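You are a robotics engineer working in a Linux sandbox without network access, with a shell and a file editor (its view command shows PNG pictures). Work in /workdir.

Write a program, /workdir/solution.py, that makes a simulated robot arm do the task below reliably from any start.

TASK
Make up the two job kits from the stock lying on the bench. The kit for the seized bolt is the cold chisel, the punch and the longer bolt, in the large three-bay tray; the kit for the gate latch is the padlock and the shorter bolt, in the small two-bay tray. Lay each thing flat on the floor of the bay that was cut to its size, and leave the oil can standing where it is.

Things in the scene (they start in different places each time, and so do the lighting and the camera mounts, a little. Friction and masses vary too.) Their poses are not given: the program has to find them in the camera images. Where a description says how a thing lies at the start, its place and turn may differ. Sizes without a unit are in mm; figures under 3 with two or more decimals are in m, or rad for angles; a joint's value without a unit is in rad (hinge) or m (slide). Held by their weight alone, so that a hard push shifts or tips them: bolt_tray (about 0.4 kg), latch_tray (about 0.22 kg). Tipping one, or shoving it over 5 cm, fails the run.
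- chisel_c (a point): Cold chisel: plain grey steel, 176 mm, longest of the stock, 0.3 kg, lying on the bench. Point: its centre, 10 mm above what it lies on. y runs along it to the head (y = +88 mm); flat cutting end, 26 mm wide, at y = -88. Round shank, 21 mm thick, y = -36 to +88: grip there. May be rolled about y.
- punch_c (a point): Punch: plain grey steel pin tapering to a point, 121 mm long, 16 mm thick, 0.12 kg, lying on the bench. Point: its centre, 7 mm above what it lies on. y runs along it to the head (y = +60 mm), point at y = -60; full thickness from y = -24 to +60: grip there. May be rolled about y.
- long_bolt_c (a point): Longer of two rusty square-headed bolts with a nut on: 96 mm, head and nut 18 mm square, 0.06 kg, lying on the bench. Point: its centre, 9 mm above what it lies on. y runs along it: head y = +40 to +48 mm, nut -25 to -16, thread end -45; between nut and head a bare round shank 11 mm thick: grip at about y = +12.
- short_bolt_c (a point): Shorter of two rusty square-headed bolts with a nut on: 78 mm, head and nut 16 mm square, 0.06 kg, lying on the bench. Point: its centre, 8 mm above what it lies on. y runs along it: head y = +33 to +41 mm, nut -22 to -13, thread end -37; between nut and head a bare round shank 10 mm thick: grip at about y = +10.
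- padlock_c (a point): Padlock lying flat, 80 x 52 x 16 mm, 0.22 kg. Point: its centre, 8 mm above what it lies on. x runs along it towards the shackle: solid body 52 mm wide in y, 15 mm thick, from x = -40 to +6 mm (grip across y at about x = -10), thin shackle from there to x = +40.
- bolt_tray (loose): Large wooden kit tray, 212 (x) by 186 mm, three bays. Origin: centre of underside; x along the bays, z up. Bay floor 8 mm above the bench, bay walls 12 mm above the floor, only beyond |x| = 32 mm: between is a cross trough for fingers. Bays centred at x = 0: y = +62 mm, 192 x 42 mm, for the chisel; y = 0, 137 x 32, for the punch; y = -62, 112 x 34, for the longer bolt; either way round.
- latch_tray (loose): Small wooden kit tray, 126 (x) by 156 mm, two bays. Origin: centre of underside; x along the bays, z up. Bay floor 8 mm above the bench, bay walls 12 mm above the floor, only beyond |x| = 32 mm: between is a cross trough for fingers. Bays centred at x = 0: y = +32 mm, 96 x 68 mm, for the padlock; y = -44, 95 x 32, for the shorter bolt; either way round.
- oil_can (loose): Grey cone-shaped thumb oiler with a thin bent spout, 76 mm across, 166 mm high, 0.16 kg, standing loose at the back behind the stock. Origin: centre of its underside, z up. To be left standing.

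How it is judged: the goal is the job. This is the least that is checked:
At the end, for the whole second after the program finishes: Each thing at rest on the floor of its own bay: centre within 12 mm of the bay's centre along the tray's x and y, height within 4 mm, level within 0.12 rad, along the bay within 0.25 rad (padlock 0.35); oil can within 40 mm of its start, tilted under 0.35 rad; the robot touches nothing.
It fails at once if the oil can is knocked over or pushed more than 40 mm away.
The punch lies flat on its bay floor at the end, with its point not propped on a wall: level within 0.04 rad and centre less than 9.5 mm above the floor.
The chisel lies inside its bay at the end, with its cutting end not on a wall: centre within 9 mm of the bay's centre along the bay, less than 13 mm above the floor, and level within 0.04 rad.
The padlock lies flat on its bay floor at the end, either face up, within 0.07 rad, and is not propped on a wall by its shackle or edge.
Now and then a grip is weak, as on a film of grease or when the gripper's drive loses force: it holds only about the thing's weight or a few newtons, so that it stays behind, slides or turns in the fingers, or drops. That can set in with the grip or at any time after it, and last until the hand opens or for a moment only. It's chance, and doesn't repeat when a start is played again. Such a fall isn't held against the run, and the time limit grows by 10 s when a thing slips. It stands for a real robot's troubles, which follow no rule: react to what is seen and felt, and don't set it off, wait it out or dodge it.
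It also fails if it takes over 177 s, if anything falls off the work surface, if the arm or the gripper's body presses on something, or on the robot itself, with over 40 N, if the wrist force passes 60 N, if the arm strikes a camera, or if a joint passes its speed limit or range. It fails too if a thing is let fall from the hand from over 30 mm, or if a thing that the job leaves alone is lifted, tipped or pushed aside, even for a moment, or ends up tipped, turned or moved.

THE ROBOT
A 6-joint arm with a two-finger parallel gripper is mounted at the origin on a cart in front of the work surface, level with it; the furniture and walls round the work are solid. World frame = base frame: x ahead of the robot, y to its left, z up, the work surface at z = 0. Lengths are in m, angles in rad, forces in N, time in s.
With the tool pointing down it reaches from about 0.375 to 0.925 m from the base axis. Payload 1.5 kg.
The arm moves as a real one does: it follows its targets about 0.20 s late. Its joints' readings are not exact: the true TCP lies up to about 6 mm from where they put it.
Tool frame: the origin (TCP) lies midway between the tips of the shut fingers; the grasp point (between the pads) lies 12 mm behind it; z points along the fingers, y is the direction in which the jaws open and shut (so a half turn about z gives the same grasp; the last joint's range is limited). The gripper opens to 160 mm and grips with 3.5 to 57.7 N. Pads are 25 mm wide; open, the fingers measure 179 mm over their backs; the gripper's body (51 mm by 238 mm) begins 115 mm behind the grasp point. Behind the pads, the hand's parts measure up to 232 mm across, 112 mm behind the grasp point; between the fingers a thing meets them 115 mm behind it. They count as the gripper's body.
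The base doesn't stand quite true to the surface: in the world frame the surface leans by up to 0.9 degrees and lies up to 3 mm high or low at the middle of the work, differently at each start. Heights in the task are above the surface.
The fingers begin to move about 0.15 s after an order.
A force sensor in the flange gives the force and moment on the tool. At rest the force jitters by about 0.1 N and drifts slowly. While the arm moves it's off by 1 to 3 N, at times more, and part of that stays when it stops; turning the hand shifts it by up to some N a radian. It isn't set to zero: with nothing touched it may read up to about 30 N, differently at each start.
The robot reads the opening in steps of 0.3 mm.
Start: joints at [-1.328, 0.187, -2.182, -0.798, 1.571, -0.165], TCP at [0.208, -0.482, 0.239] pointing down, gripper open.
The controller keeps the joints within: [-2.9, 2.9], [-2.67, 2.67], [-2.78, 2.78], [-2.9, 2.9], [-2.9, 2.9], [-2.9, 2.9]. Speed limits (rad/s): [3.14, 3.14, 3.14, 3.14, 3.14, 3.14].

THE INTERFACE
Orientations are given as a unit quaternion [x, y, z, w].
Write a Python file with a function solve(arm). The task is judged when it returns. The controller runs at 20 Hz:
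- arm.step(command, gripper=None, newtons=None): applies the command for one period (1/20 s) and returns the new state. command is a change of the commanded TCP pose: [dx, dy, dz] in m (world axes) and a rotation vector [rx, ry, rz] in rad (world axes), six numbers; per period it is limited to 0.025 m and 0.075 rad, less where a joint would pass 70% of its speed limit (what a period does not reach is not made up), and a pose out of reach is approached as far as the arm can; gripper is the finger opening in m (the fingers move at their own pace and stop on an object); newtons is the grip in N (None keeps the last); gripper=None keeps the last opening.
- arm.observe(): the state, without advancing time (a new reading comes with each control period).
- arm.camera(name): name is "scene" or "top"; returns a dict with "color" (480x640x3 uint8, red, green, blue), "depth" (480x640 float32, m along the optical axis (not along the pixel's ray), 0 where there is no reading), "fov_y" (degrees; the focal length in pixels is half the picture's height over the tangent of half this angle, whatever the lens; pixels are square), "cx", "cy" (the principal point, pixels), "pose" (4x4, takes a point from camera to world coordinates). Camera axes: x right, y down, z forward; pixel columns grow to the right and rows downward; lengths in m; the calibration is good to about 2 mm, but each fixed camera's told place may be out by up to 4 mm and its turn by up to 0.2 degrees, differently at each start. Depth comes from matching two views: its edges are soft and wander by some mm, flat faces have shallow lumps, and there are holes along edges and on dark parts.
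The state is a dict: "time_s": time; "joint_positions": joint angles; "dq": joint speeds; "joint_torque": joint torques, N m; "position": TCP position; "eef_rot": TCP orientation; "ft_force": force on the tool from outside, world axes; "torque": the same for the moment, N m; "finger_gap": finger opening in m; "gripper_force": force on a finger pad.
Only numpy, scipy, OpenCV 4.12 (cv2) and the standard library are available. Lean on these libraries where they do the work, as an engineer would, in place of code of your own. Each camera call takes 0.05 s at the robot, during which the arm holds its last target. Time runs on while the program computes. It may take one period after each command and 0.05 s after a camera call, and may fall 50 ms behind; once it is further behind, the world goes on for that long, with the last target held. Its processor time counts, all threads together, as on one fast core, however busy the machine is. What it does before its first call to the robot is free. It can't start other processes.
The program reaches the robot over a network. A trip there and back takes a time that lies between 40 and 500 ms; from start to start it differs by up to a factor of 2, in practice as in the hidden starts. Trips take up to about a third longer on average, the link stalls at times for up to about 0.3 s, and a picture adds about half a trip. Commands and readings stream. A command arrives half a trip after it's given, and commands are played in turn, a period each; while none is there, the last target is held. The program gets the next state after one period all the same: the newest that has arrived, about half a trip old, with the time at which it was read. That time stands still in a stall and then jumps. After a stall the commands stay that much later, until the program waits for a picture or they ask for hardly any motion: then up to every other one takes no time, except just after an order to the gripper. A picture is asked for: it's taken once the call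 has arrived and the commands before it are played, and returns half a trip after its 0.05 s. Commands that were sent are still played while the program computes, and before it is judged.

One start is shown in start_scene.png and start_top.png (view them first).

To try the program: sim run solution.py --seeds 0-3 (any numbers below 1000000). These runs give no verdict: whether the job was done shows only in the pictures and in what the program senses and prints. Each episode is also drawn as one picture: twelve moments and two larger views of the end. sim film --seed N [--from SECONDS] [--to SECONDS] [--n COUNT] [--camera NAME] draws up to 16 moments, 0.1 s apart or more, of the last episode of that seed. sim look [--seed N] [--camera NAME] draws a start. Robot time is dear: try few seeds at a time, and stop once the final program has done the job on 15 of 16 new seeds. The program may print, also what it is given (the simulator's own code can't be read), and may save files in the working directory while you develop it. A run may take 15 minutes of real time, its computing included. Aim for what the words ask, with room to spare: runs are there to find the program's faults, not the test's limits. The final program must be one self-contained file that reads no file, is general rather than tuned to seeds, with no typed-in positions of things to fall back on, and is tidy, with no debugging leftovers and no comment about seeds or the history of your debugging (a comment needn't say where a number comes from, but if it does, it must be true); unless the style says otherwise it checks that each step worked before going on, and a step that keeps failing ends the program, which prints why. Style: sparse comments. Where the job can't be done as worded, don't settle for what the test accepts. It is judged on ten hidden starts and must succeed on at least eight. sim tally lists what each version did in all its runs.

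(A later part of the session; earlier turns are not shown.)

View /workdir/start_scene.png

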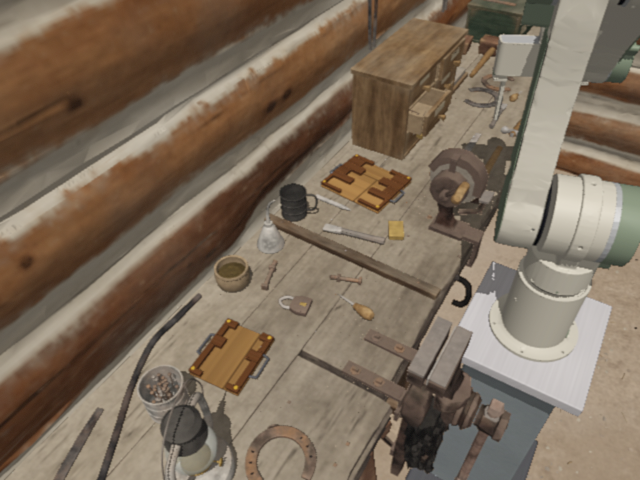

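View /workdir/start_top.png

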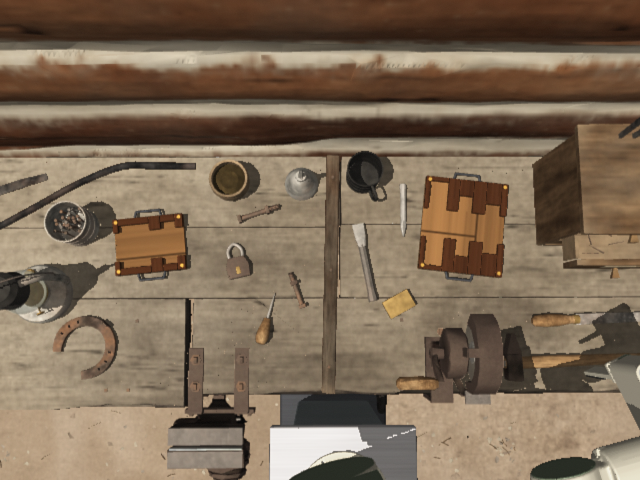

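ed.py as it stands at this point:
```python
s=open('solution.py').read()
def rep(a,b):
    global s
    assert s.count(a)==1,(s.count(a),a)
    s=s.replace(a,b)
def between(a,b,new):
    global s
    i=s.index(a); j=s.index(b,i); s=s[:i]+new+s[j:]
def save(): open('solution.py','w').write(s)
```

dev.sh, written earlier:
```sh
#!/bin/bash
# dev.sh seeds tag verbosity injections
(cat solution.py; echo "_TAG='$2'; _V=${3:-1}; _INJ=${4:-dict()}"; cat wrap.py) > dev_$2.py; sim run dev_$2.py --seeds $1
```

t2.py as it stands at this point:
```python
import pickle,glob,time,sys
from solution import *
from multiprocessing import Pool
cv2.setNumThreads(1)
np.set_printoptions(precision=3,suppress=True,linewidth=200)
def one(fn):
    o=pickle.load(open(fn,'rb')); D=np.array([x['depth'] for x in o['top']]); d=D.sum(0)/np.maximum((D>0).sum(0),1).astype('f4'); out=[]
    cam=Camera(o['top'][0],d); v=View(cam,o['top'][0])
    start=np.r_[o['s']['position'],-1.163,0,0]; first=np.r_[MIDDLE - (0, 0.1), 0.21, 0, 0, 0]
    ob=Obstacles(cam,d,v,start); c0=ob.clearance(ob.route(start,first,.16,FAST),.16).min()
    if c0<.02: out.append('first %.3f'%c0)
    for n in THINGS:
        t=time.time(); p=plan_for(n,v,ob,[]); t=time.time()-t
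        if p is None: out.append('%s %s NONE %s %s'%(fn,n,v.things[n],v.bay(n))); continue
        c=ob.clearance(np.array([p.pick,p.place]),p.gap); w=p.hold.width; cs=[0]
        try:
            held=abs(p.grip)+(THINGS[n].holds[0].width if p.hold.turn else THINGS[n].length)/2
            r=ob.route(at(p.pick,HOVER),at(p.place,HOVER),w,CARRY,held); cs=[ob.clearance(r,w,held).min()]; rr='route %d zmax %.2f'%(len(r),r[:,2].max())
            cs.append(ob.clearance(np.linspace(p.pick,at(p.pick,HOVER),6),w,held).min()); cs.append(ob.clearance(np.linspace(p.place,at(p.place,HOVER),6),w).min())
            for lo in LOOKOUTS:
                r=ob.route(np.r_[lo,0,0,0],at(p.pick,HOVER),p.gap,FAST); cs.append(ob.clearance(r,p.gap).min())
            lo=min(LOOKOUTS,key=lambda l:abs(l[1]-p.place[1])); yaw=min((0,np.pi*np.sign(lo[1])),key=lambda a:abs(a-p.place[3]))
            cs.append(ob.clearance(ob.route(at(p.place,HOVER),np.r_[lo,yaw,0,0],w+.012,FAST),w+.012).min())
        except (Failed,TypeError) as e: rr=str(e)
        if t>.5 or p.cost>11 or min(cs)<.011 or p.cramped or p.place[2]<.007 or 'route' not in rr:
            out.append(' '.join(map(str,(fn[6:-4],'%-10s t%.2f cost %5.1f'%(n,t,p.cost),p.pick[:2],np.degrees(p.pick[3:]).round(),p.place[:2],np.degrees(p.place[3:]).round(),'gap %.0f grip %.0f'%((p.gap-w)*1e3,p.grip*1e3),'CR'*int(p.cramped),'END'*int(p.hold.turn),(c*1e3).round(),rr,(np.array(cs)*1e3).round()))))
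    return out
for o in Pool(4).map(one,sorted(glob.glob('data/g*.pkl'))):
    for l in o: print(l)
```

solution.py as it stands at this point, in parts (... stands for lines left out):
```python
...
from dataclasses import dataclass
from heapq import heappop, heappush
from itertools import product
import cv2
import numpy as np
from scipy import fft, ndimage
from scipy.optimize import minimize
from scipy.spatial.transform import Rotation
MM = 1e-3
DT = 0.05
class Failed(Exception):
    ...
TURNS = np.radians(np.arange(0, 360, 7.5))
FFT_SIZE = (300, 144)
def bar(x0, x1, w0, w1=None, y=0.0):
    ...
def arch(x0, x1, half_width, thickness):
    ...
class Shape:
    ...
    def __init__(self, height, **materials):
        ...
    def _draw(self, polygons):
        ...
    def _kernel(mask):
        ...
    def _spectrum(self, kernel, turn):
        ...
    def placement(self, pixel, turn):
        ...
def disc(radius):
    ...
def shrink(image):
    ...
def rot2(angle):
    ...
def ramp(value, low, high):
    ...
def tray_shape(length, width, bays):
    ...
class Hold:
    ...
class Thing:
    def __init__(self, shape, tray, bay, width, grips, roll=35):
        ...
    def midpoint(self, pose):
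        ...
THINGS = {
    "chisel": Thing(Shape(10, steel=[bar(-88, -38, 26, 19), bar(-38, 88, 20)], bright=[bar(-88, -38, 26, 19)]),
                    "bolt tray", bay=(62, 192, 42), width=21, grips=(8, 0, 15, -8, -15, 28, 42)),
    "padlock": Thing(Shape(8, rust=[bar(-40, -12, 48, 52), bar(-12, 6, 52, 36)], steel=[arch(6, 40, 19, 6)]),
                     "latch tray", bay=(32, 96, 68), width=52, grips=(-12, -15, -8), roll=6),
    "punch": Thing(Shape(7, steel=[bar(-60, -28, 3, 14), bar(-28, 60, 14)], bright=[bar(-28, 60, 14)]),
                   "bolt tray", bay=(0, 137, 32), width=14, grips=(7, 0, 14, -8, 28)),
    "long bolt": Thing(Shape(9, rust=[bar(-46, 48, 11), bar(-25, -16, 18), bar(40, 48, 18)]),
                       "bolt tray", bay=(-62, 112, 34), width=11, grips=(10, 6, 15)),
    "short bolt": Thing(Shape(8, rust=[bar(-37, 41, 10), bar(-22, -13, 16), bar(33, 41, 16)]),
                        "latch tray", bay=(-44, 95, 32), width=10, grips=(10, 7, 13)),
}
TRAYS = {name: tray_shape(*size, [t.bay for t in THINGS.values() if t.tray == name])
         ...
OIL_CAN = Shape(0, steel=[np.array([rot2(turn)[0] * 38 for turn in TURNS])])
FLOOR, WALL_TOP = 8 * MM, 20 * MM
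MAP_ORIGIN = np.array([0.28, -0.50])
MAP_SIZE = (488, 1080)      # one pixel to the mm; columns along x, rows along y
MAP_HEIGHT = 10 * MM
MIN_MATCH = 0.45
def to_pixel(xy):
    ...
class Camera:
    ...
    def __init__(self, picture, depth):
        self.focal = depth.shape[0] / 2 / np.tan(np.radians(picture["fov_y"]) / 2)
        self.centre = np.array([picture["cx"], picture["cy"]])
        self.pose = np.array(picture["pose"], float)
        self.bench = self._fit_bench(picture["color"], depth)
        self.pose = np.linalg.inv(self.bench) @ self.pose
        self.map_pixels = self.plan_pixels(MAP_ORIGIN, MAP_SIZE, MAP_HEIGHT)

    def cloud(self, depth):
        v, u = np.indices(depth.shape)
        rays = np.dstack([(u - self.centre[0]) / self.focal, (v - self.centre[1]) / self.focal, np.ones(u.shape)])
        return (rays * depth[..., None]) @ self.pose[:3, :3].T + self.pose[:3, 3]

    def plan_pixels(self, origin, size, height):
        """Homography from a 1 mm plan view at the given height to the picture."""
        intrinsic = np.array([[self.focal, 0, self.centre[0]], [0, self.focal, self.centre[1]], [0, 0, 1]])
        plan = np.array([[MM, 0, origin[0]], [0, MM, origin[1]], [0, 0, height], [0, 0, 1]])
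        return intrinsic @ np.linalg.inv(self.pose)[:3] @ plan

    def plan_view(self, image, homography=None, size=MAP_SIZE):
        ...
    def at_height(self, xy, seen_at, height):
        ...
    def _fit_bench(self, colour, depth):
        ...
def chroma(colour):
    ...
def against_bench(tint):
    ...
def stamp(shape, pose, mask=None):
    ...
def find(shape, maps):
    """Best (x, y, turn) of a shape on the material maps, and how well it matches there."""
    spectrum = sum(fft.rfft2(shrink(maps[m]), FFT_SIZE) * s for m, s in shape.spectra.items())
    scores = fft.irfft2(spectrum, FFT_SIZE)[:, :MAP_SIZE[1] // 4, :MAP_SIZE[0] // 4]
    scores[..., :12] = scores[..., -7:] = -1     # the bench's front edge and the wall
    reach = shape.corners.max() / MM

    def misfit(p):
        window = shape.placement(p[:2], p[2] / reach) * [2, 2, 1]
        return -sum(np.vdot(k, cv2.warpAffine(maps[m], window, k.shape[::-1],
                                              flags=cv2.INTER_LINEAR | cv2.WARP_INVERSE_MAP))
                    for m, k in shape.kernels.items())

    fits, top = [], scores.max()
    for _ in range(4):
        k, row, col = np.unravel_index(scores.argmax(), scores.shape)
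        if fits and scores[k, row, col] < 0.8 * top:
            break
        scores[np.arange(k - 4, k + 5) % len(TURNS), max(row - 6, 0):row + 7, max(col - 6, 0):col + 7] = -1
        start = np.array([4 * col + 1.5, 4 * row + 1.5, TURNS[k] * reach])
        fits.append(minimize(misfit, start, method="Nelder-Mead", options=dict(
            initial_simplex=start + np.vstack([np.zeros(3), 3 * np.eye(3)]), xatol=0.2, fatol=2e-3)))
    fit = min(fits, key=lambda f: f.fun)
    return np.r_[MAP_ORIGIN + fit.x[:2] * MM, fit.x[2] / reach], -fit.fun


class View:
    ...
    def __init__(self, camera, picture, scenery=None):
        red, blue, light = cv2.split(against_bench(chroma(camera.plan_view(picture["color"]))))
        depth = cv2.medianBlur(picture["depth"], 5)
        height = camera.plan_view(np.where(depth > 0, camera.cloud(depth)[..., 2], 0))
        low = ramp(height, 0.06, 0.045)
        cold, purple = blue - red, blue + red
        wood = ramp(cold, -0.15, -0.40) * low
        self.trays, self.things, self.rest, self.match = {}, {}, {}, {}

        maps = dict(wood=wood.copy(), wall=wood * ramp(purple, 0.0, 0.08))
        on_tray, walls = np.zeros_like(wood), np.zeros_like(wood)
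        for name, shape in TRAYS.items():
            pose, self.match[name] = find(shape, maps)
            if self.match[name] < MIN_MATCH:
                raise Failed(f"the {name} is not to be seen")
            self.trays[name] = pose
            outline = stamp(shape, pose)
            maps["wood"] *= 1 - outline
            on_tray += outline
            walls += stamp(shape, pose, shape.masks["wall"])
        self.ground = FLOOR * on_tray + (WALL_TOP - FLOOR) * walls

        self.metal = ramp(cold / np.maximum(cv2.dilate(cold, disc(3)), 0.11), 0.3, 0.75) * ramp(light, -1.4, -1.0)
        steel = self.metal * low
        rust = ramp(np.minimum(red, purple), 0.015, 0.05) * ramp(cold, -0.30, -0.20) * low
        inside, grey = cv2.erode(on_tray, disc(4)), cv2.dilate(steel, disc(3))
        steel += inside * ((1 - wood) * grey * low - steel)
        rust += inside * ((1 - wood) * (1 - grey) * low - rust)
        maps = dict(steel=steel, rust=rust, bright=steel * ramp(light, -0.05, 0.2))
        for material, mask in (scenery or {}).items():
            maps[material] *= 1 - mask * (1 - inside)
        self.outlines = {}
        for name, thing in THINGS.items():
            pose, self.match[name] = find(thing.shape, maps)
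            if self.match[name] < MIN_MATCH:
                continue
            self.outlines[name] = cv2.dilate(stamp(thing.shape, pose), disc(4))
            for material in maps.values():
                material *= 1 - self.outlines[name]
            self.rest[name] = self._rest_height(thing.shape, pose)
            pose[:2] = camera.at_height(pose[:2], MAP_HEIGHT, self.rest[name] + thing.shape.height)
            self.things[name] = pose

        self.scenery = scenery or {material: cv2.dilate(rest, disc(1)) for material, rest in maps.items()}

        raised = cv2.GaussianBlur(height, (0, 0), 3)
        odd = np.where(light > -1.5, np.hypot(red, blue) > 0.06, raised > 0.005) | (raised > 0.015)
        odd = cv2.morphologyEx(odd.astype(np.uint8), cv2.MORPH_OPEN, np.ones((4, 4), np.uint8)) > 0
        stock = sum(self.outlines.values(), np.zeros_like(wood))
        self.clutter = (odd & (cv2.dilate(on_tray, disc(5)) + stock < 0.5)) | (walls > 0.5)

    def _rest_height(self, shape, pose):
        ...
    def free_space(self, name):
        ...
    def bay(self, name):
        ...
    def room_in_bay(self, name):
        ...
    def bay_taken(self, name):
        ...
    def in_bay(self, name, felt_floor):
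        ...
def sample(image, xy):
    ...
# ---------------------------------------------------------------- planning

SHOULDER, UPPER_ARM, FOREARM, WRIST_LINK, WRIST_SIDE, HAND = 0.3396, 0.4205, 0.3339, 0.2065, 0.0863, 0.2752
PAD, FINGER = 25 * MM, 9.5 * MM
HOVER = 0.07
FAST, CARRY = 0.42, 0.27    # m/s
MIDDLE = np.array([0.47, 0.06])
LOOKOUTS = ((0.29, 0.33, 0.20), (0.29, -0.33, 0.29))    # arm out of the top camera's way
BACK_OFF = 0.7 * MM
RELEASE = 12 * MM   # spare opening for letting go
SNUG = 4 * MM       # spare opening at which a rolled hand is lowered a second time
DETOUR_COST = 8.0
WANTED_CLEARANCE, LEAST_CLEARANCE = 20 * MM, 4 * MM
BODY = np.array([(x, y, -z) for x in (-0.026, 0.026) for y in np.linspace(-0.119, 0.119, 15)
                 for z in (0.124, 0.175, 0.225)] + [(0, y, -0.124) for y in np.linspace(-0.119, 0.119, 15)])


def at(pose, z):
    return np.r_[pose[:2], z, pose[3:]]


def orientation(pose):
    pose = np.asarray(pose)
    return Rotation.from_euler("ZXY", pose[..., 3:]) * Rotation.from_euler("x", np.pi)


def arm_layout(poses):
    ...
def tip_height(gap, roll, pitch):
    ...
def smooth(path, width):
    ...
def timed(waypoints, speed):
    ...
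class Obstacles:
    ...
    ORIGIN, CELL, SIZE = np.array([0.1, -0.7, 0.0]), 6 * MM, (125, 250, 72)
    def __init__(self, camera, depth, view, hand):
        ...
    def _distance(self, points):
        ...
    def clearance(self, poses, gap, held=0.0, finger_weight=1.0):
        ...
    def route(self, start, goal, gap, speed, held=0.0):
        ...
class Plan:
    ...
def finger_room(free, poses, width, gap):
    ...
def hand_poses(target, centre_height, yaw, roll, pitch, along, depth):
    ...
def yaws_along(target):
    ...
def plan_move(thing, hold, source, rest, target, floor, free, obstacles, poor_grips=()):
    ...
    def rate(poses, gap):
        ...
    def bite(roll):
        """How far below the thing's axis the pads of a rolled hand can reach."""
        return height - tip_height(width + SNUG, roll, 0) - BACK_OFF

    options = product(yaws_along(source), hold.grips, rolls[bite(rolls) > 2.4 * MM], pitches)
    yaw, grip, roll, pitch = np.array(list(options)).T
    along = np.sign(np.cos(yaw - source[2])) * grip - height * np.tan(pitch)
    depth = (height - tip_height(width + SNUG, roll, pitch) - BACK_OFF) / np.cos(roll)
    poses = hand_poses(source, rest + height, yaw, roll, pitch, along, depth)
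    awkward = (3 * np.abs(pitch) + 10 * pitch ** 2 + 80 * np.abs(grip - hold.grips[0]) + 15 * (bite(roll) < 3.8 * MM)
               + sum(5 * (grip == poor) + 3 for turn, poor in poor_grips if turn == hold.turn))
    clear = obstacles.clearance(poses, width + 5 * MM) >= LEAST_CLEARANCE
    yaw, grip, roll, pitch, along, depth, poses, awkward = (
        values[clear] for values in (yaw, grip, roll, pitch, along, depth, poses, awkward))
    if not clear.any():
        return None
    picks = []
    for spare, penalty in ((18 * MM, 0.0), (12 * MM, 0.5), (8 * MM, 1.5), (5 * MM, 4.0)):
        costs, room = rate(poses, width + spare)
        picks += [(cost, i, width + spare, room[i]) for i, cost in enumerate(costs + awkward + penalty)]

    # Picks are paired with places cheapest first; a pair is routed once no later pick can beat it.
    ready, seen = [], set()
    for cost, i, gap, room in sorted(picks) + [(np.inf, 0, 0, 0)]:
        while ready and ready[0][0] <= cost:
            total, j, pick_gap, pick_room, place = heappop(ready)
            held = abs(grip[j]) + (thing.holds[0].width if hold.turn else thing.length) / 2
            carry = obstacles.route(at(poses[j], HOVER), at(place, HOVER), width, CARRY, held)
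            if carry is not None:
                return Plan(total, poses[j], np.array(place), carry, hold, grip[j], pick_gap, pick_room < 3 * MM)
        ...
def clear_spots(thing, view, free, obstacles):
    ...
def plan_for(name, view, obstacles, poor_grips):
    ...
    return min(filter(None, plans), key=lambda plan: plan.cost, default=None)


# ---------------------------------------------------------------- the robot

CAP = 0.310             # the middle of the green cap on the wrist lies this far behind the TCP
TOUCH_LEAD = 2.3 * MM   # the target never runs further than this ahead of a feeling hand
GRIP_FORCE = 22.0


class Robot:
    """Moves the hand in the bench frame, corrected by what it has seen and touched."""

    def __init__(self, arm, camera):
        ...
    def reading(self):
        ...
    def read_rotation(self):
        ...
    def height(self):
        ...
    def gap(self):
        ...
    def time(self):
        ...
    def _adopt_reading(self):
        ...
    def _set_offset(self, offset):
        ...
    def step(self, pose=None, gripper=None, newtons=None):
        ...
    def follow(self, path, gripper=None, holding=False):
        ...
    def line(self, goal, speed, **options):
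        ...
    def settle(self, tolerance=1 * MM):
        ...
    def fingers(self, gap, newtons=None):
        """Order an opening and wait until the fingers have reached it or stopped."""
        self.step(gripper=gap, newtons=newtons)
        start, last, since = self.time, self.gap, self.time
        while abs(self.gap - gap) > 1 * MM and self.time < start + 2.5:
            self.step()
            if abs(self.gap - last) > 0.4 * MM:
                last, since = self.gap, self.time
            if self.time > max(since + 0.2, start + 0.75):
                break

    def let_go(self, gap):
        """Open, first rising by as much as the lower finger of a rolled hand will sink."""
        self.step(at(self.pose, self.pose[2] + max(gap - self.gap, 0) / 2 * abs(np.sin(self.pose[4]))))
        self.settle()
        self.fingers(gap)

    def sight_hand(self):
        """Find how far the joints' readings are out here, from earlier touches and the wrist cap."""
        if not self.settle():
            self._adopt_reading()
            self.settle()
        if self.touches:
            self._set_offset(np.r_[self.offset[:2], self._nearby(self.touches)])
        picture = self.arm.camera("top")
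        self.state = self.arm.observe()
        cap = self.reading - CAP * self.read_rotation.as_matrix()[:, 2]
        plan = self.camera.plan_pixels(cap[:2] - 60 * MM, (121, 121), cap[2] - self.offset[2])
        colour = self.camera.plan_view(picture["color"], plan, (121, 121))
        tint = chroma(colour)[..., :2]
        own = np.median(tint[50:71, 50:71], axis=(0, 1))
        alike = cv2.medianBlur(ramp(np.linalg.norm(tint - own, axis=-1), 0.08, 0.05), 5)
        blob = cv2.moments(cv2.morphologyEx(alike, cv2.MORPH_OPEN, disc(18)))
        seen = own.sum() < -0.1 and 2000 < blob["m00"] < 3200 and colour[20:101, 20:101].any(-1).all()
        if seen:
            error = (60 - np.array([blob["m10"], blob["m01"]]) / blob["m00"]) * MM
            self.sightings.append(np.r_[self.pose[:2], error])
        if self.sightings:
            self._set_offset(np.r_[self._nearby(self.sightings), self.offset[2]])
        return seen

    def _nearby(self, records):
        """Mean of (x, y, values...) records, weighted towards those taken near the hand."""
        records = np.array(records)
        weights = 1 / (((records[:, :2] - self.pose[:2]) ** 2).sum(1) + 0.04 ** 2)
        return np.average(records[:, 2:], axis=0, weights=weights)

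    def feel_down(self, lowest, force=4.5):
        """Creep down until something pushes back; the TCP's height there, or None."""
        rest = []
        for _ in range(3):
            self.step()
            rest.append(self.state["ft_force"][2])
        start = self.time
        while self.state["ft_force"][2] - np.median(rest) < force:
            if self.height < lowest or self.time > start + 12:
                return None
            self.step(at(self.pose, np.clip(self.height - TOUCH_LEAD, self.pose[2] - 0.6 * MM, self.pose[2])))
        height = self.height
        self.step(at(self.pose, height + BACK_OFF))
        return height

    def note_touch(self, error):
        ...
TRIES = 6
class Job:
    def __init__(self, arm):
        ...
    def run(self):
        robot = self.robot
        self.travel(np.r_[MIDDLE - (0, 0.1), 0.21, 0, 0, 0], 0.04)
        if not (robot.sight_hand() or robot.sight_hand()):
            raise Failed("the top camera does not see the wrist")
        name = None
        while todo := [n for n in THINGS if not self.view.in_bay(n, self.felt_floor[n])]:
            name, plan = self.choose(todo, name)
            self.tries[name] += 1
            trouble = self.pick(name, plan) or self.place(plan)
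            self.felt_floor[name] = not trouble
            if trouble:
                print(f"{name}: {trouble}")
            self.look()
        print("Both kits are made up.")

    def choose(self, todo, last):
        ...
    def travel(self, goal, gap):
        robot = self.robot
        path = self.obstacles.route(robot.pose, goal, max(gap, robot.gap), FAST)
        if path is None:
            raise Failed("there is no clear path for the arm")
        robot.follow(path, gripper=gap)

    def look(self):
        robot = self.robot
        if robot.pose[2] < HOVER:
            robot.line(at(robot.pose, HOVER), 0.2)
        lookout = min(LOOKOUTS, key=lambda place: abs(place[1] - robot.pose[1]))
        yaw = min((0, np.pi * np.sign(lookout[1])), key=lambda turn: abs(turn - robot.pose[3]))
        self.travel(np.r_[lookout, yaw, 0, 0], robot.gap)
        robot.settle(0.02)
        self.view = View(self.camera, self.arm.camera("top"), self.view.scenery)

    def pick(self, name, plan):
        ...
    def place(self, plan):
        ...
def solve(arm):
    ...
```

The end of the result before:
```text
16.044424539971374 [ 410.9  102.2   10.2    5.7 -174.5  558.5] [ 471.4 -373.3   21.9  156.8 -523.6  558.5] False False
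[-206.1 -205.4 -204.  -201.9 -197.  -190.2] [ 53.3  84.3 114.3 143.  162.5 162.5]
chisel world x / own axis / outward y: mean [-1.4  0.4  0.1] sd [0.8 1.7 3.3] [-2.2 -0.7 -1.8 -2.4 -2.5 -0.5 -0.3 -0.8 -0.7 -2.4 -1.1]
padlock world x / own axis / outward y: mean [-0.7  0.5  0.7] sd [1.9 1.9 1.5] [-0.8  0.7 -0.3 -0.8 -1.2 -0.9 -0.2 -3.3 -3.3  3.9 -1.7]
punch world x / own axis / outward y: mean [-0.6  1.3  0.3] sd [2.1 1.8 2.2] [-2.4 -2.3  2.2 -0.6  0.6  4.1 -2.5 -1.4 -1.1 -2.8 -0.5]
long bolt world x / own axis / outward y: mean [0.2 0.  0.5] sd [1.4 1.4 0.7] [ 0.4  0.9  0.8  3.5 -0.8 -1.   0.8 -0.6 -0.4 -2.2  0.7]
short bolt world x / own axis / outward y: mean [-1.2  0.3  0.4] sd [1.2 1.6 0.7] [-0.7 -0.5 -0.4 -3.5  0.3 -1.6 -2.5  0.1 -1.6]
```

```bash
cd /workdir; python3 - <<'E'
from ed import *
rep('''            carry = obstacles.route(at(poses[j], HOVER), at(place, HOVER), width, CARRY, held)
            if carry is not None:
''','''            hovers = at(poses[j], HOVER), at(place, HOVER)
            carry = obstacles.route(*hovers, width, CARRY, held)
            if carry is not None and all(obstacles.route(p, lookout(p), pick_gap, FAST) is not None for p in hovers):
''')
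rep("def orientation(pose):",'''def lookout(pose):
    """The nearer pose from which the arm hides nothing from the top camera."""
    place = min(LOOKOUTS, key=lambda p: abs(p[1] - pose[1]))
    yaw = min((0, np.pi * np.sign(place[1])), key=lambda turn: abs(turn - pose[3]))
    return np.r_[place, yaw, 0, 0]


def orientation(pose):''')
rep("(0.29, -0.33, 0.29))    # arm out of the top camera's way","(0.29, -0.33, 0.29))")
between("        lookout = min(LOOKOUTS","        robot.settle(0.02)","        self.travel(lookout(robot.pose), robot.gap)\n")
rep('''        path = self.obstacles.route(robot.pose, goal, max(gap, robot.gap), FAST)
        if path is None:
            raise Failed("there is no clear path for the arm")
        robot.follow(path, gripper=gap)
''','''        for stops in ([goal], [OPEN_SPACE, goal], [OPEN_SPACE, lookout(goal), goal]):
            legs = [self.obstacles.route(a, b, max(gap, robot.gap), FAST) for a, b in zip([robot.pose, *stops], stops)]
            if all(leg is not None for leg in legs):
                robot.follow(np.vstack(legs), gripper=gap)
                return
        raise Failed("there is no clear path for the arm")
''')
rep("np.r_[MIDDLE - (0, 0.1), 0.21, 0, 0, 0]","OPEN_SPACE")
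rep("LOOKOUTS = (","OPEN_SPACE = np.array([0.5, -0.04, 0.21, 0, 0, 0])\nLOOKOUTS = (")
between("        start, last, since = self.time","    def let_go",'''        start, last, moved_at = self.time, self.gap, np.inf
        while abs(self.gap - gap) > 1 * MM and self.time < min(start + 2.5, moved_at + 0.35):
            self.step()
            if abs(self.gap - last) > 1 * MM:
                last, moved_at = self.gap, self.time

''')
rep("def plan_pixels(self, origin, size, height)","def plan_pixels(self, origin, height)")
rep("self.plan_pixels(MAP_ORIGIN, MAP_SIZE, MAP_HEIGHT)","self.plan_pixels(MAP_ORIGIN, MAP_HEIGHT)")
rep("plan_pixels(cap[:2] - 60 * MM, (121, 121), cap","plan_pixels(cap[:2] - 60 * MM, cap")
rep("def feel_down(self, lowest, force=4.5)","def feel_down(self, lowest)"); rep("np.median(rest) < force","np.median(rest) < TOUCH_FORCE"); rep("GRIP_FORCE = 22.0","TOUCH_FORCE, GRIP_FORCE = 4.5, 22.0")
rep("    return np.r_[MAP_ORIGIN + fit.x[:2] * MM, fit.x[2] / reach], -fit.fun","    return np.r_[MAP_ORIGIN + fit.x[:2] * MM, fit.x[2] / reach], -fit.fun")
rep('''        self.scenery = scenery or {material: cv2.dilate(rest, disc(1)) for material, rest in maps.items()}
''','''        # What is left of the first picture is fixed scenery, which later searches ignore.
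        self.scenery = scenery or {material: cv2.dilate(left, disc(1)) for material, left in maps.items()}
''')
rep('''        inside, grey = cv2.erode''','''        # On a tray, whatever is not wood is stock.
        inside, grey = cv2.erode''')
save()
E
sed -i 's/first=np.r_\[MIDDLE - (0, 0.1), 0.21, 0, 0, 0\]/first=OPEN_SPACE/; s/t>.5 or p.cost>11/t>1.2 or p.cost>18/; s/min(cs)<.011/min(cs)<.005/' t2.py; OMP_NUM_THREADS=1 python3 t2.py | cut -c1-200; awk 'length>120' solution.py; sed -n '316,600p' solution.py
```

```bash
cd /workdir; ./dev.sh 34 i 1 > o1 & ./dev.sh 103-104 j 1 "{1:('y',.0),3:('end',9)}" > o2 & ./dev.sh 105 k 1 "{0:('y',.06),2:('end',12),4:('y',.02)}" > o3; wait; cat o1 o2 o3
```

```text
2177447_941 padlock    t0.09 cost   0.5 [ 0.515 -0.128] [27.  3.  0.] [ 0.445 -0.282] [-4.  0.  0.] gap 18 grip -12   [28. 24.] route 21 zmax 0.07 [ 0. 28. 24. 94. 36. 37.]
2177811_981 short bolt t0.86 cost  11.3 [0.582 0.19 ] [ 48.   0. -24.] [0.516 0.24 ] [  0.   0. -24.] gap 18 grip 8   [19. 23.] route 23 zmax 0.07 [22. 19. 23. 32. 32. 67.]
z349283 padlock    t0.59 cost  11.1 [0.561 0.189] [121.   0.  16.] [0.49  0.473] [-7.  0. 16.] gap 18 grip -8 CR  [42. 36.] route 43 zmax 0.07 [40. 42. 36. 52. 31. 39.]
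z350162 padlock    t0.68 cost  10.0 [0.609 0.155] [-26.   0.   0.] [0.56 0.2 ] [-90.   0.   0.] gap 18 grip 0  END [24. 38.] route 26 zmax 0.07 [32. 32. 41. 24. 24. 41.]
z359350 padlock    t0.70 cost  10.0 [0.577 0.115] [-5.  0.  0.] [ 0.56 -0.06] [-90.   0.   0.] gap 18 grip 0  END [51. 33.] route 31 zmax 0.07 [26. 51. 41. 57. 52. 29.]
z361731 long bolt  t0.88 cost  18.2 [0.539 0.09 ] [ -9. -15.  24.] [ 0.517 -0.358] [  0. -30.  24.] gap 18 grip 14   [13. 14.] route 43 zmax 0.07 [14. 13. 14. 33. 33. 14.]
z381771 short bolt t0.77 cost  24.1 [ 0.685 -0.177] [-20.   0.  -8.] [0.5   0.259] [-90.   0.  -8.] gap 18 grip 0  END [21. 50.] route 51 zmax 0.11 [21. 21. 50. 21. 21. 86.]
z386817 long bolt  t0.70 cost  20.5 [ 0.646 -0.129] [6. 0. 0.] [ 0.591 -0.14 ] [0. 0. 0.] gap 18 grip 9   [22. 36.] route 13 zmax 0.07 [26. 26. 36. 22. 22. 29.]
    def _rest_height(self, shape, pose):
        """Height of a thing's underside at its middle, as each half lies on bench, floor or wall."""
        reach = np.linspace(0, shape.corners[:, 0].max() - 6 * MM, 20)[:, None] * rot2(pose[2])[:, 0]
        return np.mean([sample(self.ground, pose[:2] + side * reach).max() for side in (-1, 1)])

    def free_space(self, name):
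        """Distance to whatever the fingers could land on, the named thing apart."""
        others = sum((mask for other, mask in self.outlines.items() if other != name), np.zeros_like(self.ground))
        taken = self.clutter | (cv2.erode(others, disc(3)) > 0.5)
        return cv2.distanceTransform((~taken).astype(np.uint8), cv2.DIST_L2, 5) * MM

    def bay(self, name):
        thing = THINGS[name]
        tray = self.trays[thing.tray]
        return np.r_[tray[:2] + rot2(tray[2])[:, 1] * thing.bay[0] * MM, tray[2]]

    def room_in_bay(self, name):
        """Least room between a thing and its bay's end walls and side walls; negative if over them."""
        thing, pose, bay = THINGS[name], self.things[name], self.bay(name)
        corners = (thing.shape.corners @ rot2(pose[2]).T + pose[:2] - bay[:2]) @ rot2(bay[2])
        return np.array(thing.bay[1:]) / 2 * MM - np.abs(corners).max(0)

    def bay_taken(self, name):
        length, width = THINGS[name].bay[1:]
        spots = np.array(list(product(np.linspace(-length, length, 30), np.linspace(-width, width, 6)))) * 0.4 * MM
        bay = self.bay(name)
        return any(sample(mask, bay[:2] + spots @ rot2(bay[2]).T).max() > 0.5
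                   for other, mask in self.outlines.items() if other != name)

    def in_bay(self, name, felt_floor):
        """Close to a side wall it could be propped on it, unless it was felt to reach the floor."""
        least = (2 * MM, -1.5 * MM if felt_floor else 2 * MM)
        return name in self.things and bool((self.room_in_bay(name) > least).all())


def sample(image, xy):
    pixel = np.clip(np.rint(to_pixel(xy)).astype(int), 0, np.array(MAP_SIZE) - 1)
    return image[pixel[..., 1], pixel[..., 0]]


# ---------------------------------------------------------------- planning

SHOULDER, UPPER_ARM, FOREARM, WRIST_LINK, WRIST_SIDE, HAND = 0.3396, 0.4205, 0.3339, 0.2065, 0.0863, 0.2752
PAD, FINGER = 25 * MM, 9.5 * MM
HOVER = 0.07
FAST, CARRY = 0.42, 0.27    # m/s
MIDDLE = np.array([0.47, 0.06])
OPEN_SPACE = np.array([0.5, -0.04, 0.21, 0, 0, 0])
LOOKOUTS = ((0.29, 0.33, 0.20), (0.29, -0.33, 0.29))
BACK_OFF = 0.7 * MM
RELEASE = 12 * MM   # spare opening for letting go
SNUG = 4 * MM       # spare opening at which a rolled hand is lowered a second time
DETOUR_COST = 8.0
WANTED_CLEARANCE, LEAST_CLEARANCE = 20 * MM, 4 * MM
BODY = np.array([(x, y, -z) for x in (-0.026, 0.026) for y in np.linspace(-0.119, 0.119, 15)
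                 for z in (0.124, 0.175, 0.225)] + [(0, y, -0.124) for y in np.linspace(-0.119, 0.119, 15)])


def at(pose, z):
    return np.r_[pose[:2], z, pose[3:]]


def lookout(pose):
    """The nearer pose from which the arm hides nothing from the top camera."""
    place = min(LOOKOUTS, key=lambda p: abs(p[1] - pose[1]))
    yaw = min((0, np.pi * np.sign(place[1])), key=lambda turn: abs(turn - pose[3]))
    return np.r_[place, yaw, 0, 0]


def orientation(pose):
    pose = np.asarray(pose)
    return Rotation.from_euler("ZXY", pose[..., 3:]) * Rotation.from_euler("x", np.pi)


def arm_layout(poses):
    """Joints 1, 2, 3 and 6, and spheres (centres, radii) that cover the wrist and forearm."""
    tool = orientation(poses).as_matrix()[:, :, 2]
    wrist = poses[:, :3] - HAND * tool
    radius = np.sqrt(np.maximum((wrist[:, :2] ** 2).sum(1) - WRIST_SIDE ** 2, 1e-6))
    q1 = np.arctan2(wrist[:, 1], wrist[:, 0]) - np.arctan2(WRIST_SIDE, radius)
    out, up = np.c_[np.cos(q1), np.sin(q1), 0 * q1], np.array([0, 0, 1])
    side = np.cross(up, out)
    slope = np.arctan2((tool * out).sum(1), -tool[:, 2])
    drum = wrist - WRIST_LINK * (out * np.cos(slope)[:, None] + up * np.sin(slope)[:, None])
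    r, z = (drum * out).sum(1), drum[:, 2] - SHOULDER
    bend = np.arccos(np.clip((r * r + z * z - UPPER_ARM ** 2 - FOREARM ** 2) / (2 * UPPER_ARM * FOREARM), -1, 1))
    q2 = np.arctan2(r, z) - np.arctan2(FOREARM * np.sin(bend), UPPER_ARM + FOREARM * np.cos(bend))
    elbow = UPPER_ARM * (out * np.sin(q2)[:, None] + up * np.cos(q2)[:, None]) + SHOULDER * up
    spheres = [(wrist + (drum - wrist) * u, 0.04) for u in np.linspace(0, 0.85, 7)]
    spheres += [(drum + side * y, 0.05) for y in np.linspace(0.015, -0.12, 6)]
    spheres += [(drum + (elbow - drum) * u - side * 0.06, 0.06) for u in (0.2, 0.4, 0.7, 1.0)]
    joints = np.c_[q1, q2, -bend, q1 - poses[:, 3]]
    return joints, np.stack([c for c, _ in spheres], 1), np.array([r for _, r in spheres])


def tip_height(gap, roll, pitch):
    """Height of the TCP when the lowest corner of a finger touches a level surface."""
    return PAD / 2 * np.abs(np.sin(pitch)) + (gap / 2 + FINGER) * np.abs(np.sin(roll))


def smooth(path, width):
    padded = np.pad(path, ((width, width), (0, 0)), mode="edge")
    return ndimage.uniform_filter1d(padded, width, axis=0, mode="nearest")[width // 2 + 1:-(width // 2) or None]


def timed(waypoints, speed):
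    """One pose per control period along straight legs, with the corners and ends eased."""
    dense = np.vstack([np.linspace(a, b, 12) for a, b in zip(waypoints, waypoints[1:])])
    change, joints = np.diff(dense, axis=0), np.diff(arm_layout(dense)[0], axis=0)
    spans = np.max([np.linalg.norm(change[:, :3], axis=1) / speed, np.linalg.norm(change[:, 3:], axis=1) / 1.3,
                    np.abs(joints).max(1) / 1.6], axis=0)
    clock = np.r_[0, np.cumsum(spans + 1e-9)]
    ticks = np.arange(0, clock[-1] + DT, DT)
    return smooth(np.column_stack([np.interp(ticks, clock, column) for column in dense.T]), 7)


class Obstacles:
    """Distance to the tall things on and round the bench."""

    ORIGIN, CELL, SIZE = np.array([0.1, -0.7, 0.0]), 6 * MM, (125, 250, 72)

    def __init__(self, camera, depth, view, hand):
        points = camera.cloud(depth)
        height = np.where(depth > 0, points[..., 2], 0).astype(np.float32)
        smeared = cv2.dilate(height, np.ones((5, 5), np.uint8)) - height > 0.07
        points = points[(height > 0.028) & ~smeared]
        on_hand = (np.linalg.norm(points[:, :2] - hand[:2], axis=1) < 0.16) & (points[:, 2] > hand[2] - 0.03)
        on_arm = (np.linalg.norm(points[:, :2], axis=1) < 0.2) | ((points[:, 0] < 0.4) & (points[:, 2] > 0.28))
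        on_work = (sample(view.ground + sum(view.outlines.values()), points) > 0) & (points[:, 2] < 0.1)
        points = points[~(on_hand | on_arm | on_work)]
        cells = np.rint((points[:, :2] - self.ORIGIN[:2]) / self.CELL).astype(int)
        inside = ((cells >= 0) & (cells < self.SIZE[:2])).all(1)
        top = np.zeros(self.SIZE[:2])
        np.maximum.at(top, tuple(cells[inside].T), points[inside, 2])

        # Thin rims and handles read far too low, so whatever stands up counts as mug-high at least.
        standing = ndimage.binary_dilation(top > 0.043, iterations=6, mask=top > 0)
        standing = ndimage.binary_fill_holes(standing | ndimage.binary_closing(standing, disc(3)))
        top = np.where(standing, np.maximum(top, 0.085), -1.0)

        # The oil can's spout is too thin to show in depth, so it gets a column to itself.
        can, match = find(OIL_CAN, dict(steel=view.metal))
        if match < MIN_MATCH:
            raise Failed("the oil can is not to be seen")
        grid = np.moveaxis(np.indices(top.shape), 0, -1) * self.CELL + self.ORIGIN[:2]
        column = np.linalg.norm(grid - can[:2], axis=-1) < 0.038
        top[column] = np.maximum(top[column], 0.168)
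        levels = (np.arange(self.SIZE[2]) - 0.5) * self.CELL
        self.distance = ndimage.distance_transform_edt(levels > top[..., None], self.CELL)

    def _distance(self, points):
        cells = np.moveaxis((points - self.ORIGIN) / self.CELL, -1, 0)
        return ndimage.map_coordinates(self.distance, cells, order=1, mode="nearest")

    def clearance(self, poses, gap, held=0.0, finger_weight=1.0):
        """Least clearance of hand, wrist and a held thing of the given half length; -1 out of reach."""
        fingers = [(x, side * (gap / 2 + FINGER), -z)
                   for x in (-PAD / 2, PAD / 2) for side in (-1, 1) for z in (0, 0.04, 0.08)]
        points = poses[:, None, :3] + np.vstack([fingers, BODY]) @ orientation(poses).as_matrix().transpose(0, 2, 1)
        distance = self._distance(points)
        distance[:, :len(fingers)] *= finger_weight
        joints, centres, radii = arm_layout(poses)
        clear = np.minimum(distance.min(1), points[:, len(fingers):, 2].min(1) - 0.025)
        clear = np.minimum(clear, (self._distance(centres) - radii).min(1) + 5 * MM)
        if held:
            along = np.c_[np.cos(poses[:, 3]), np.sin(poses[:, 3]), np.zeros(len(poses))]
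            load = poses[:, None, :3] + np.linspace(-held, held, 7)[:, None] * along[:, None] - (0, 0, 0.01)
            clear = np.minimum(clear, self._distance(load).min(1))
        reachable = (joints[:, 2] > -2.74) & (joints[:, 2] < -0.3) & (np.abs(joints[:, 3]) < 2.7)
        return np.where(reachable, clear, -1.0)

    def route(self, start, goal, gap, speed, held=0.0):
        """The quickest clear path, kept low and round obstacles when something is held; or None."""
        ends = np.array([start, goal])
        at_ends = np.maximum(self.clearance(ends, gap, held), 0) - 2 * MM
        paths = []
        for height, pull in product((0.0, 0.11, 0.16, 0.22, 0.32), (0.0, 0.3, 0.7)):
            raised = [np.r_[p[:2], max(p[2], height), p[3:]] for p in (start, goal)]
            tilt = 1 if held else 1 - pull
            pulled = [np.r_[p[:2] + pull * (MIDDLE - p[:2]), p[2:4], tilt * p[4:]] for p in raised]
            path = timed([start, raised[0], *pulled, raised[1], goal], speed)
            paths.append((len(path) + (1000 * height if held else 0), path))
        passable = []
        for _, path in sorted(paths, key=lambda entry: entry[0]):
            poses = np.vstack([path, smooth(path, 9)])      # as commanded, and as the arm cuts the corners
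            away = np.linalg.norm(poses[:, None, :3] - ends[:, :3], axis=-1)
            wanted = np.minimum((at_ends + 0.2 * np.maximum(away - 0.02, 0)).min(1), 0.025)
            clear = self.clearance(poses, gap, held)
            if (clear >= wanted).all():
                return path
            if (clear >= np.minimum(wanted, 2 * LEAST_CLEARANCE)).all():
                passable.append(((clear - wanted).min(), path))
        return max(passable, key=lambda entry: entry[0])[1] if passable else None


@dataclass
class Plan:
    cost: float
    pick: np.ndarray
    place: np.ndarray
    carry: np.ndarray   # path from over the one to over the other
    hold: Hold
    grip: float
    gap: float          # opening on the way down to the thing
    cramped: bool       # a finger may land on something


def finger_room(free, poses, width, gap):
    """Least distance from the ground the fingers sweep to anything they could land on."""
    across = np.linspace(width / 2 + 3 * MM, gap / 2 + FINGER, 4)
    outline = np.array([(x, side * y, -z) for x in np.linspace(-PAD / 2, PAD / 2, 5)
                        for side in (-1, 1) for y in across for z in (0, 0.012)])
    room = sample(free, poses[:, None, :3] + outline @ orientation(poses).as_matrix().transpose(0, 2, 1))
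    return room.min(1), (room == 0).mean(1)


def hand_poses(target, centre_height, yaw, roll, pitch, along, depth):
    """Hand poses on a thing: TCP `along` its length from its centre and `depth` beyond its axis."""
    across = depth * np.sin(roll)
    return np.column_stack([target[0] + along * np.cos(yaw) - across * np.sin(yaw),
                            target[1] + along * np.sin(yaw) + across * np.cos(yaw),
                            centre_height - depth * np.cos(roll), yaw, roll, pitch])


def yaws_along(target):
    """Hand yaws in line with a target that the last joint can reach."""
    yaws = target[2] + np.pi * np.arange(-4, 3)
    return yaws[np.abs(np.arctan2(target[1], target[0]) - 0.15 - yaws) < 2.8]


def plan_move(thing, hold, source, rest, target, floor, free, obstacles, poor_grips=()):
    """The least tilted pick and place, midpoint to midpoint, that keep the hand clear; or None."""
    source, target = source + (0, 0, hold.turn), target + (0, 0, hold.turn)
    width, height = hold.width, thing.shape.height
    rolls = np.radians([r for r in (0, 3, 6, 10, 15, 20, 25, 30, 35) if r <= hold.roll])
    rolls, pitches = np.r_[rolls, -rolls[1:]], np.radians(np.arange(-32, 33, 8))

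    def rate(poses, gap):
        clear = obstacles.clearance(poses, gap, finger_weight=1.6)
        room, covered = finger_room(free, poses, width, gap)
        cost = (6 * np.abs(poses[:, 4]) + 10 * (np.maximum(WANTED_CLEARANCE - clear, 0) / (10 * MM)) ** 2
                + 2 * (np.maximum(5 * MM - room, 0) / (5 * MM)) ** 2 + 60 * covered)
        return np.where(clear < LEAST_CLEARANCE, np.inf, cost), room

    def bite(roll):
        """How far below the thing's axis the pads of a rolled hand can reach."""
        return height - tip_height(width + SNUG, roll, 0) - BACK_OFF

    options = product(yaws_along(source), hold.grips, rolls[bite(rolls) > 2.4 * MM], pitches)
    yaw, grip, roll, pitch = np.array(list(options)).T
    along = np.sign(np.cos(yaw - source[2])) * grip - height * np.tan(pitch)
    depth = (height - tip_height(width + SNUG, roll, pitch) - BACK_OFF) / np.cos(roll)
    poses = hand_poses(source, rest + height, yaw, roll, pitch, along, depth)
    awkward = (3 * np.abs(pitch) + 10 * pitch ** 2 + 80 * np.abs(grip - hold.grips[0]) + 15 * (bite(roll) < 3.8 * MM)
               + sum(5 * (grip == poor) + 3 for turn, poor in poor_grips if turn == hold.turn))
    clear = obstacles.clearance(poses, width + 5 * MM) >= LEAST_CLEARANCE
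    yaw, grip, roll, pitch, along, depth, poses, awkward = (
        values[clear] for values in (yaw, grip, roll, pitch, along, depth, poses, awkward))
    if not clear.any():
        return None
    picks = []
    for spare, penalty in ((18 * MM, 0.0), (12 * MM, 0.5), (8 * MM, 1.5), (5 * MM, 4.0)):
        costs, room = rate(poses, width + spare)
        picks += [(cost, i, width + spare, room[i]) for i, cost in enumerate(costs + awkward + penalty)]

    # Picks are paired with places cheapest first; a pair is routed once no later pick can beat it.
    ready, seen = [], set()
    for cost, i, gap, room in sorted(picks) + [(np.inf, 0, 0, 0)]:
        while ready and ready[0][0] <= cost:
            total, j, pick_gap, pick_room, place = heappop(ready)
            held = abs(grip[j]) + (thing.holds[0].width if hold.turn else thing.length) / 2
            hovers = at(poses[j], HOVER), at(place, HOVER)
            carry = obstacles.route(*hovers, width, CARRY, held)
            if carry is not None and all(obstacles.route(p, lookout(p), pick_gap, FAST) is not None for p in hovers):
                return Plan(total, poses[j], np.array(place), carry, hold, grip[j], pick_gap, pick_room < 3 * MM)
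        if cost == np.inf or (yaw[i], roll[i], pitch[i]) in seen:
            continue
        seen.add((yaw[i], roll[i], pitch[i]))
        new_yaw, new_roll = np.array(list(product(yaws_along(target), rolls))).T
        places = hand_poses(target, floor + height, new_yaw, new_roll, np.full(len(new_yaw), pitch[i]),
                            along[i], depth[i])
        places[:, 2] = np.maximum(places[:, 2], floor + tip_height(width, new_roll, pitch[i]))
        costs, room_there = rate(places, width + RELEASE)
        costs += cost + 25 * (new_roll - roll[i]) ** 2 + 0.2 * np.abs(new_yaw - yaw[i]) + 0.1 * np.abs(new_yaw)
        costs[room_there == 0] = np.inf
```

```text
seed 34: ran (138.03 s, 6.02 s of it while the program computed)
  peaks (forces smoothed over 0.04 s; joint_speed as a share of its limit): {'wrist_N': 31.17, 'joint_speed': 0.5}
  printed:
    6.5 padlock cost 0.0 [509.5 -68.3   0.7] [11.4  0.   0. ] [ 460.6 -299.3    8.7] [9.1 0.  0. ] gap 70 grip -12   rest 0 m0.99
    26.5 chisel cost 0.8 [431.  100.8   2.4] [5.3 0.  8. ] [503.7 462.5  10.4] [3.4 0.  8. ] gap 39 grip 8   rest 0 m0.91
    45.8 punch cost 0.1 [406.4 224.3   0.7] [-32.   0.   0.] [493.9 399.8   8.7] [3.5 0.  0. ] gap 32 grip 7   rest 0 m0.89
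    62.7 long bolt cost 8.8 [591.2 137.9  11.7] [ 67.2 -15.   32. ] [513.9 339.9  19.8] [  3.5 -10.   32. ] gap 29 grip 14   rest 0 m0.80
    82.8 short bolt cost 26.8 [ 684.9 -177.5    2.4] [-20.   0.  -8.] [420.   98.9   2.4] [-90.   0.  -8.] gap 96 grip 0  END rest 0 m0.80
    103.2 short bolt cost 23.1 [411.1 101.5  10.2] [  0.2 -10.   32. ] [ 471.5 -373.5   21.9] [  9. -30.  32.] gap 28 grip 8   rest 0 m0.77
    short bolt: it slipped out as the hand rose
    114.2 short bolt cost 22.9 [411.9  98.6  10.2] [  1.3 -10.   32. ] [ 471.5 -373.5   21.9] [  9.1 -30.   32. ] gap 28 grip 8   rest 0 m0.77
    Both kits are made up.
    END chise d[-0.5  0.6] a1 room[7.3 7.4] m0.83; padlo d[-0.6 -3.4] a-1 room[7.1 4.7] m0.95; punch d[-2.3 -0.5] a0 room[6.2 8.4] m0.97; long  d[ 0.1 -0.3] a-1 room[7.7 6.8] m0.80; short d[ 1.2 -1.2] a-0 room[7.6 6.8] m0.75 trays moved [1.1, 1.0]
    data/ri_381771.pkl
seed 34 drawn, picture: /workdir/pics/film_59_34.png
1 run
seed 103: stopped at 164.08 s: the program stopped with an error, or used up its computing time (164.08 s, 7.97 s of it while the program computed)
  peaks (forces smoothed over 0.04 s; joint_speed as a share of its limit): {'wrist_N': 26.67, 'joint_speed': 0.68}
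  printed:
    Traceback (most recent call last):
      File "/workdir/dev_j.py", line 975, in solve
        _pk.dump((a.log,a.pics),open(fn,'wb'))
        ~~~~~~~~^^^^^^^^^^^^^^^^^^^^^^^^^^^^^^
    OSError: [Errno 27] File too large
    6.0 short bolt cost 0.4 [510.4 -53.9   1.6] [19.6  3.   0. ] [591.9 357.5   9.6] [3.8 0.  0. ] gap 28 grip 8   rest 0 m0.79
    24.6 padlock cost 0.1 [503.4 233.9   0.7] [-11.1   0.    0. ] [582.9 433.1   8.7] [3.6 0.  0. ] gap 70 grip -12   rest 0 m0.97
      INJECT ('y', 0.0)
    padlock: it dropped on the way
    33.4 padlock cost 0.0 [484.8 242.2   0.7] [-8.3  0.   0. ] [582.9 433.1   8.7] [3.7 0.  0. ] gap 70 grip -12   rest 0 m0.97
    50.1 punch cost 1.6 [601.6 215.1   2.4] [106.8   0.    8. ] [ 517.1 -290.6   10.6] [ 8.2 -3.   8. ] gap 32 grip 7   rest 0 m0.95
      INJECT ('end', 9)
    punch: it dropped on the way
    63.1 punch cost 1.3 [ 519.2 -262.7   10.4] [43.6  0.   8. ] [ 517.1 -290.6   10.6] [ 8.2 -3.   8. ] gap 32 grip 7   rest 8 m0.96
    78.7 chisel cost 0.0 [ 561.3 -114.4    0.7] [-1.3  0.   0. ] [ 509.3 -229.7    8.7] [8. 0. 0.] gap 39 grip 8   rest 0 m0.93
    94.7 long bolt cost 11.2 [523.2  95.2  10.2] [-12.  15. -24.] [ 544.7 -350.1   20.6] [-172.3   30.   -24. ] gap 29 grip 14   rest 0 m0.83
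      99.8 sight False [521.6  95.4] off [ 0.1 -9.6 -0.3]
    117.4 long bolt cost 52.7 [ 542.3 -351.4    8.7] [-83.   0.   0.] [460.  220.    0.7] [-90.   0.   0.] gap 102 grip 0 CRAMPED END rest 8 m0.79
    long bolt: a finger landed on something beside it
    126.7 long bolt cost 56.0 [ 544.2 -356.     8.7] [-83.2   0.    0. ] [460.  216.    0.7] [-90.   0.   0.] gap 102 grip -4 CRAMPED END rest 8 m0.79
    long bolt: a finger landed on something beside it
    135.9 long bolt cost 63.7 [ 544.9 -352.7    8.7] [-83.   0.   0.] [460.  220.    0.7] [-90.   0.   0.] gap 102 grip 0 CRAMPED END rest 8 m0.79
    long bolt: a finger landed on something beside it
    145.3 long bolt cost 66.1 [ 546.8 -357.3    8.7] [-83.1   0.    0. ] [460.  216.    0.7] [-90.   0.   0.] gap 106 grip -4 CRAMPED END rest 8 m0.79
    long bolt: a finger landed on something beside it
    154.6 long bolt cost 70.4 [ 546.3 -346.2    8.7] [-82.9   0.    0. ] [460.  228.    0.7] [-90.   0.   0.] gap 106 grip 8 CRAMPED END rest 8 m0.79
    long bolt: a finger landed on something beside it
    Stopped: the long bolt is not in its bay after 6 tries.
    END chise d[-1.9 -0.4] a-0 room[6.1 7.1] m1.01; padlo d[-1.2  1. ] a-0 room[6.8 7. ] m1.00; punch d[-1.1 -0.4] a1 room[7.3 7.6] m0.98; long  d[6.1 0.2] a-1 room[1.7 7.4] m0.79; short d[1.7 0.9] a1 room[8.1 6.9] m0.74 trays moved [8.9, 0.1]
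    data/rj_352273.pkl
seed 104: ran (149.05 s, 4.67 s of it while the program computed)
  peaks (forces smoothed over 0.04 s; joint_speed as a share of its limit): {'wrist_N': 28.44, 'joint_speed': 0.51}
  printed:
    6.3 chisel cost 0.5 [502.1 -55.6   1.9] [7.5 3.  0. ] [540.9 468.    9.8] [-8.5  0.   0. ] gap 39 grip 8   rest 0 m0.94
    26.1 long bolt cost 0.1 [419.8 245.2   0.7] [30.1  0.   0. ] [539.5 343.1   8.7] [-8.5  0.   0. ] gap 29 grip 9   rest 0 m0.81
      INJECT ('y', 0.0)
    long bolt: it dropped on the way
    34.6 long bolt cost 0.2 [415.7 241.    0.7] [32.4  0.   0. ] [539.5 342.9   8.7] [-8.5  0.   0. ] gap 29 grip 9   rest 0 m0.80
    51.3 short bolt cost 0.9 [510.4 182.1   0.7] [124.   0.   0.] [ 464.2 -327.2    8.8] [-2. -3.  0.] gap 28 grip 8   rest 0 m0.79
      INJECT ('end', 9)
    short bolt: it dropped on the way
    63.7 short bolt cost 0.6 [ 472.1 -334.2   14.7] [-24.6   0.    0. ] [ 464.1 -327.7    8.8] [-2.1 -3.   0. ] gap 28 grip 8   rest 14 m0.73
    80.8 punch cost 0.0 [479.9 106.2   0.7] [-4.2  0.   0. ] [532.8 406.6   8.7] [-8.5  0.   0. ] gap 32 grip 7   rest 0 m0.96
    99.1 padlock cost 10.0 [ 664.4 -189.4    0.7] [-0.1  0.   0. ] [480.  220.    0.7] [-90.   0.   0.] gap 98 grip 0  END rest 0 m0.96
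    119.2 padlock cost 0.0 [469.5 220.7   0.7] [-1.9  0.   0. ] [ 464.2 -253.1    8.7] [-1.4  0.   0. ] gap 70 grip -12   rest 0 m0.98
    padlock: it dropped on the way
    129.3 padlock cost 0.1 [456.9 -50.    0.7] [-24.7   0.    0. ] [ 464.2 -253.1    8.7] [-1.4  0.   0. ] gap 70 grip -12   rest 0 m0.98
    Both kits are made up.
    END chise d[-0.9  0.1] a0 room[7.  7.2] m0.98; padlo d[-2.1 -2.4] a-0 room[5.9 5.7] m0.99; punch d[-2.1  0.1] a0 room[6.4 8.9] m0.98; long  d[-0.8 -0.1] a1 room[8.7 7.6] m0.79; short d[2.3 1. ] a1 room[8.1 6.4] m0.77 trays moved [0.6, 2.7]
    data/rj_360178.pkl
seed 103 drawn, picture: /workdir/pics/film_61_103.png
seed 104 drawn, picture: /workdir/pics/film_61_104.png
2 run
seed 105: ran (135.72 s, 4.03 s of it while the program computed)
  peaks (forces smoothed over 0.04 s; joint_speed as a share of its limit): {'wrist_N': 26.69, 'joint_speed': 0.5}
  printed:
    6.0 short bolt cost 9.5 [591.5 -53.4   8.6] [ 73.3 -10.   24. ] [ 500.2 -337.6   19.2] [  0.8 -25.   24. ] gap 28 grip 8   rest 0 m0.79
      INJECT ('y', 0.06)
    short bolt: it dropped on the way
    18.5 short bolt cost 9.5 [557.  -37.    8.6] [ 73.5 -10.   24. ] [ 500.2 -337.6   19.2] [  0.8 -25.   24. ] gap 28 grip 8   rest 0 m0.72
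    37.0 chisel cost 0.7 [ 563.8 -161.2    2.4] [-26.6   0.    8. ] [518.1 490.1  10.4] [0.1 0.  8. ] gap 39 grip 8   rest 0 m0.94
      INJECT ('end', 12)
    chisel: it dropped on the way
    48.1 chisel cost 0.6 [518.  422.7  20.7] [169.9   0.    0. ] [535.5 490.1   8.7] [0.1 0.  0. ] gap 39 grip 8   rest 20 m0.89
    70.9 long bolt cost 0.2 [406.6 271.7   0.7] [60.2  0.   0. ] [538.1 367.    8.7] [0. 0. 0.] gap 29 grip 9   rest 0 m0.77
      INJECT ('y', 0.02)
    long bolt: it dropped on the way
    79.1 long bolt cost 0.2 [398.3 269.9   0.7] [57.9  0.   0. ] [538.1 367.    8.7] [0. 0. 0.] gap 29 grip 9   rest 0 m0.78
    95.7 padlock cost 0.1 [533.5 271.2   0.7] [25.5  0.   0. ] [ 483.3 -262.9    8.7] [0.8 0.  0. ] gap 70 grip -12   rest 0 m0.98
    113.3 punch cost 7.1 [584.6 192.7   9.3] [53.9 -6.  32. ] [538.7 429.1  17.3] [ 0.  0. 32.] gap 32 grip 14   rest 0 m0.90
    Both kits are made up.
    END chise d[2.9 1.1] a1 room[5.  7.7] m0.88; padlo d[-2.3 -0.8] a1 room[5.2 7. ] m1.01; punch d[-0.7  1.2] a1 room[7.8 6.5] m0.97; long  d[-1.   1.5] a0 room[8.9 6.3] m0.77; short d[-1.7  1.3] a-1 room[8.1 6.3] m0.68 trays moved [1.8, 2.0]
    data/rk_370290.pkl
seed 105 drawn, picture: /workdir/pics/film_58_105.png
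1 run
```

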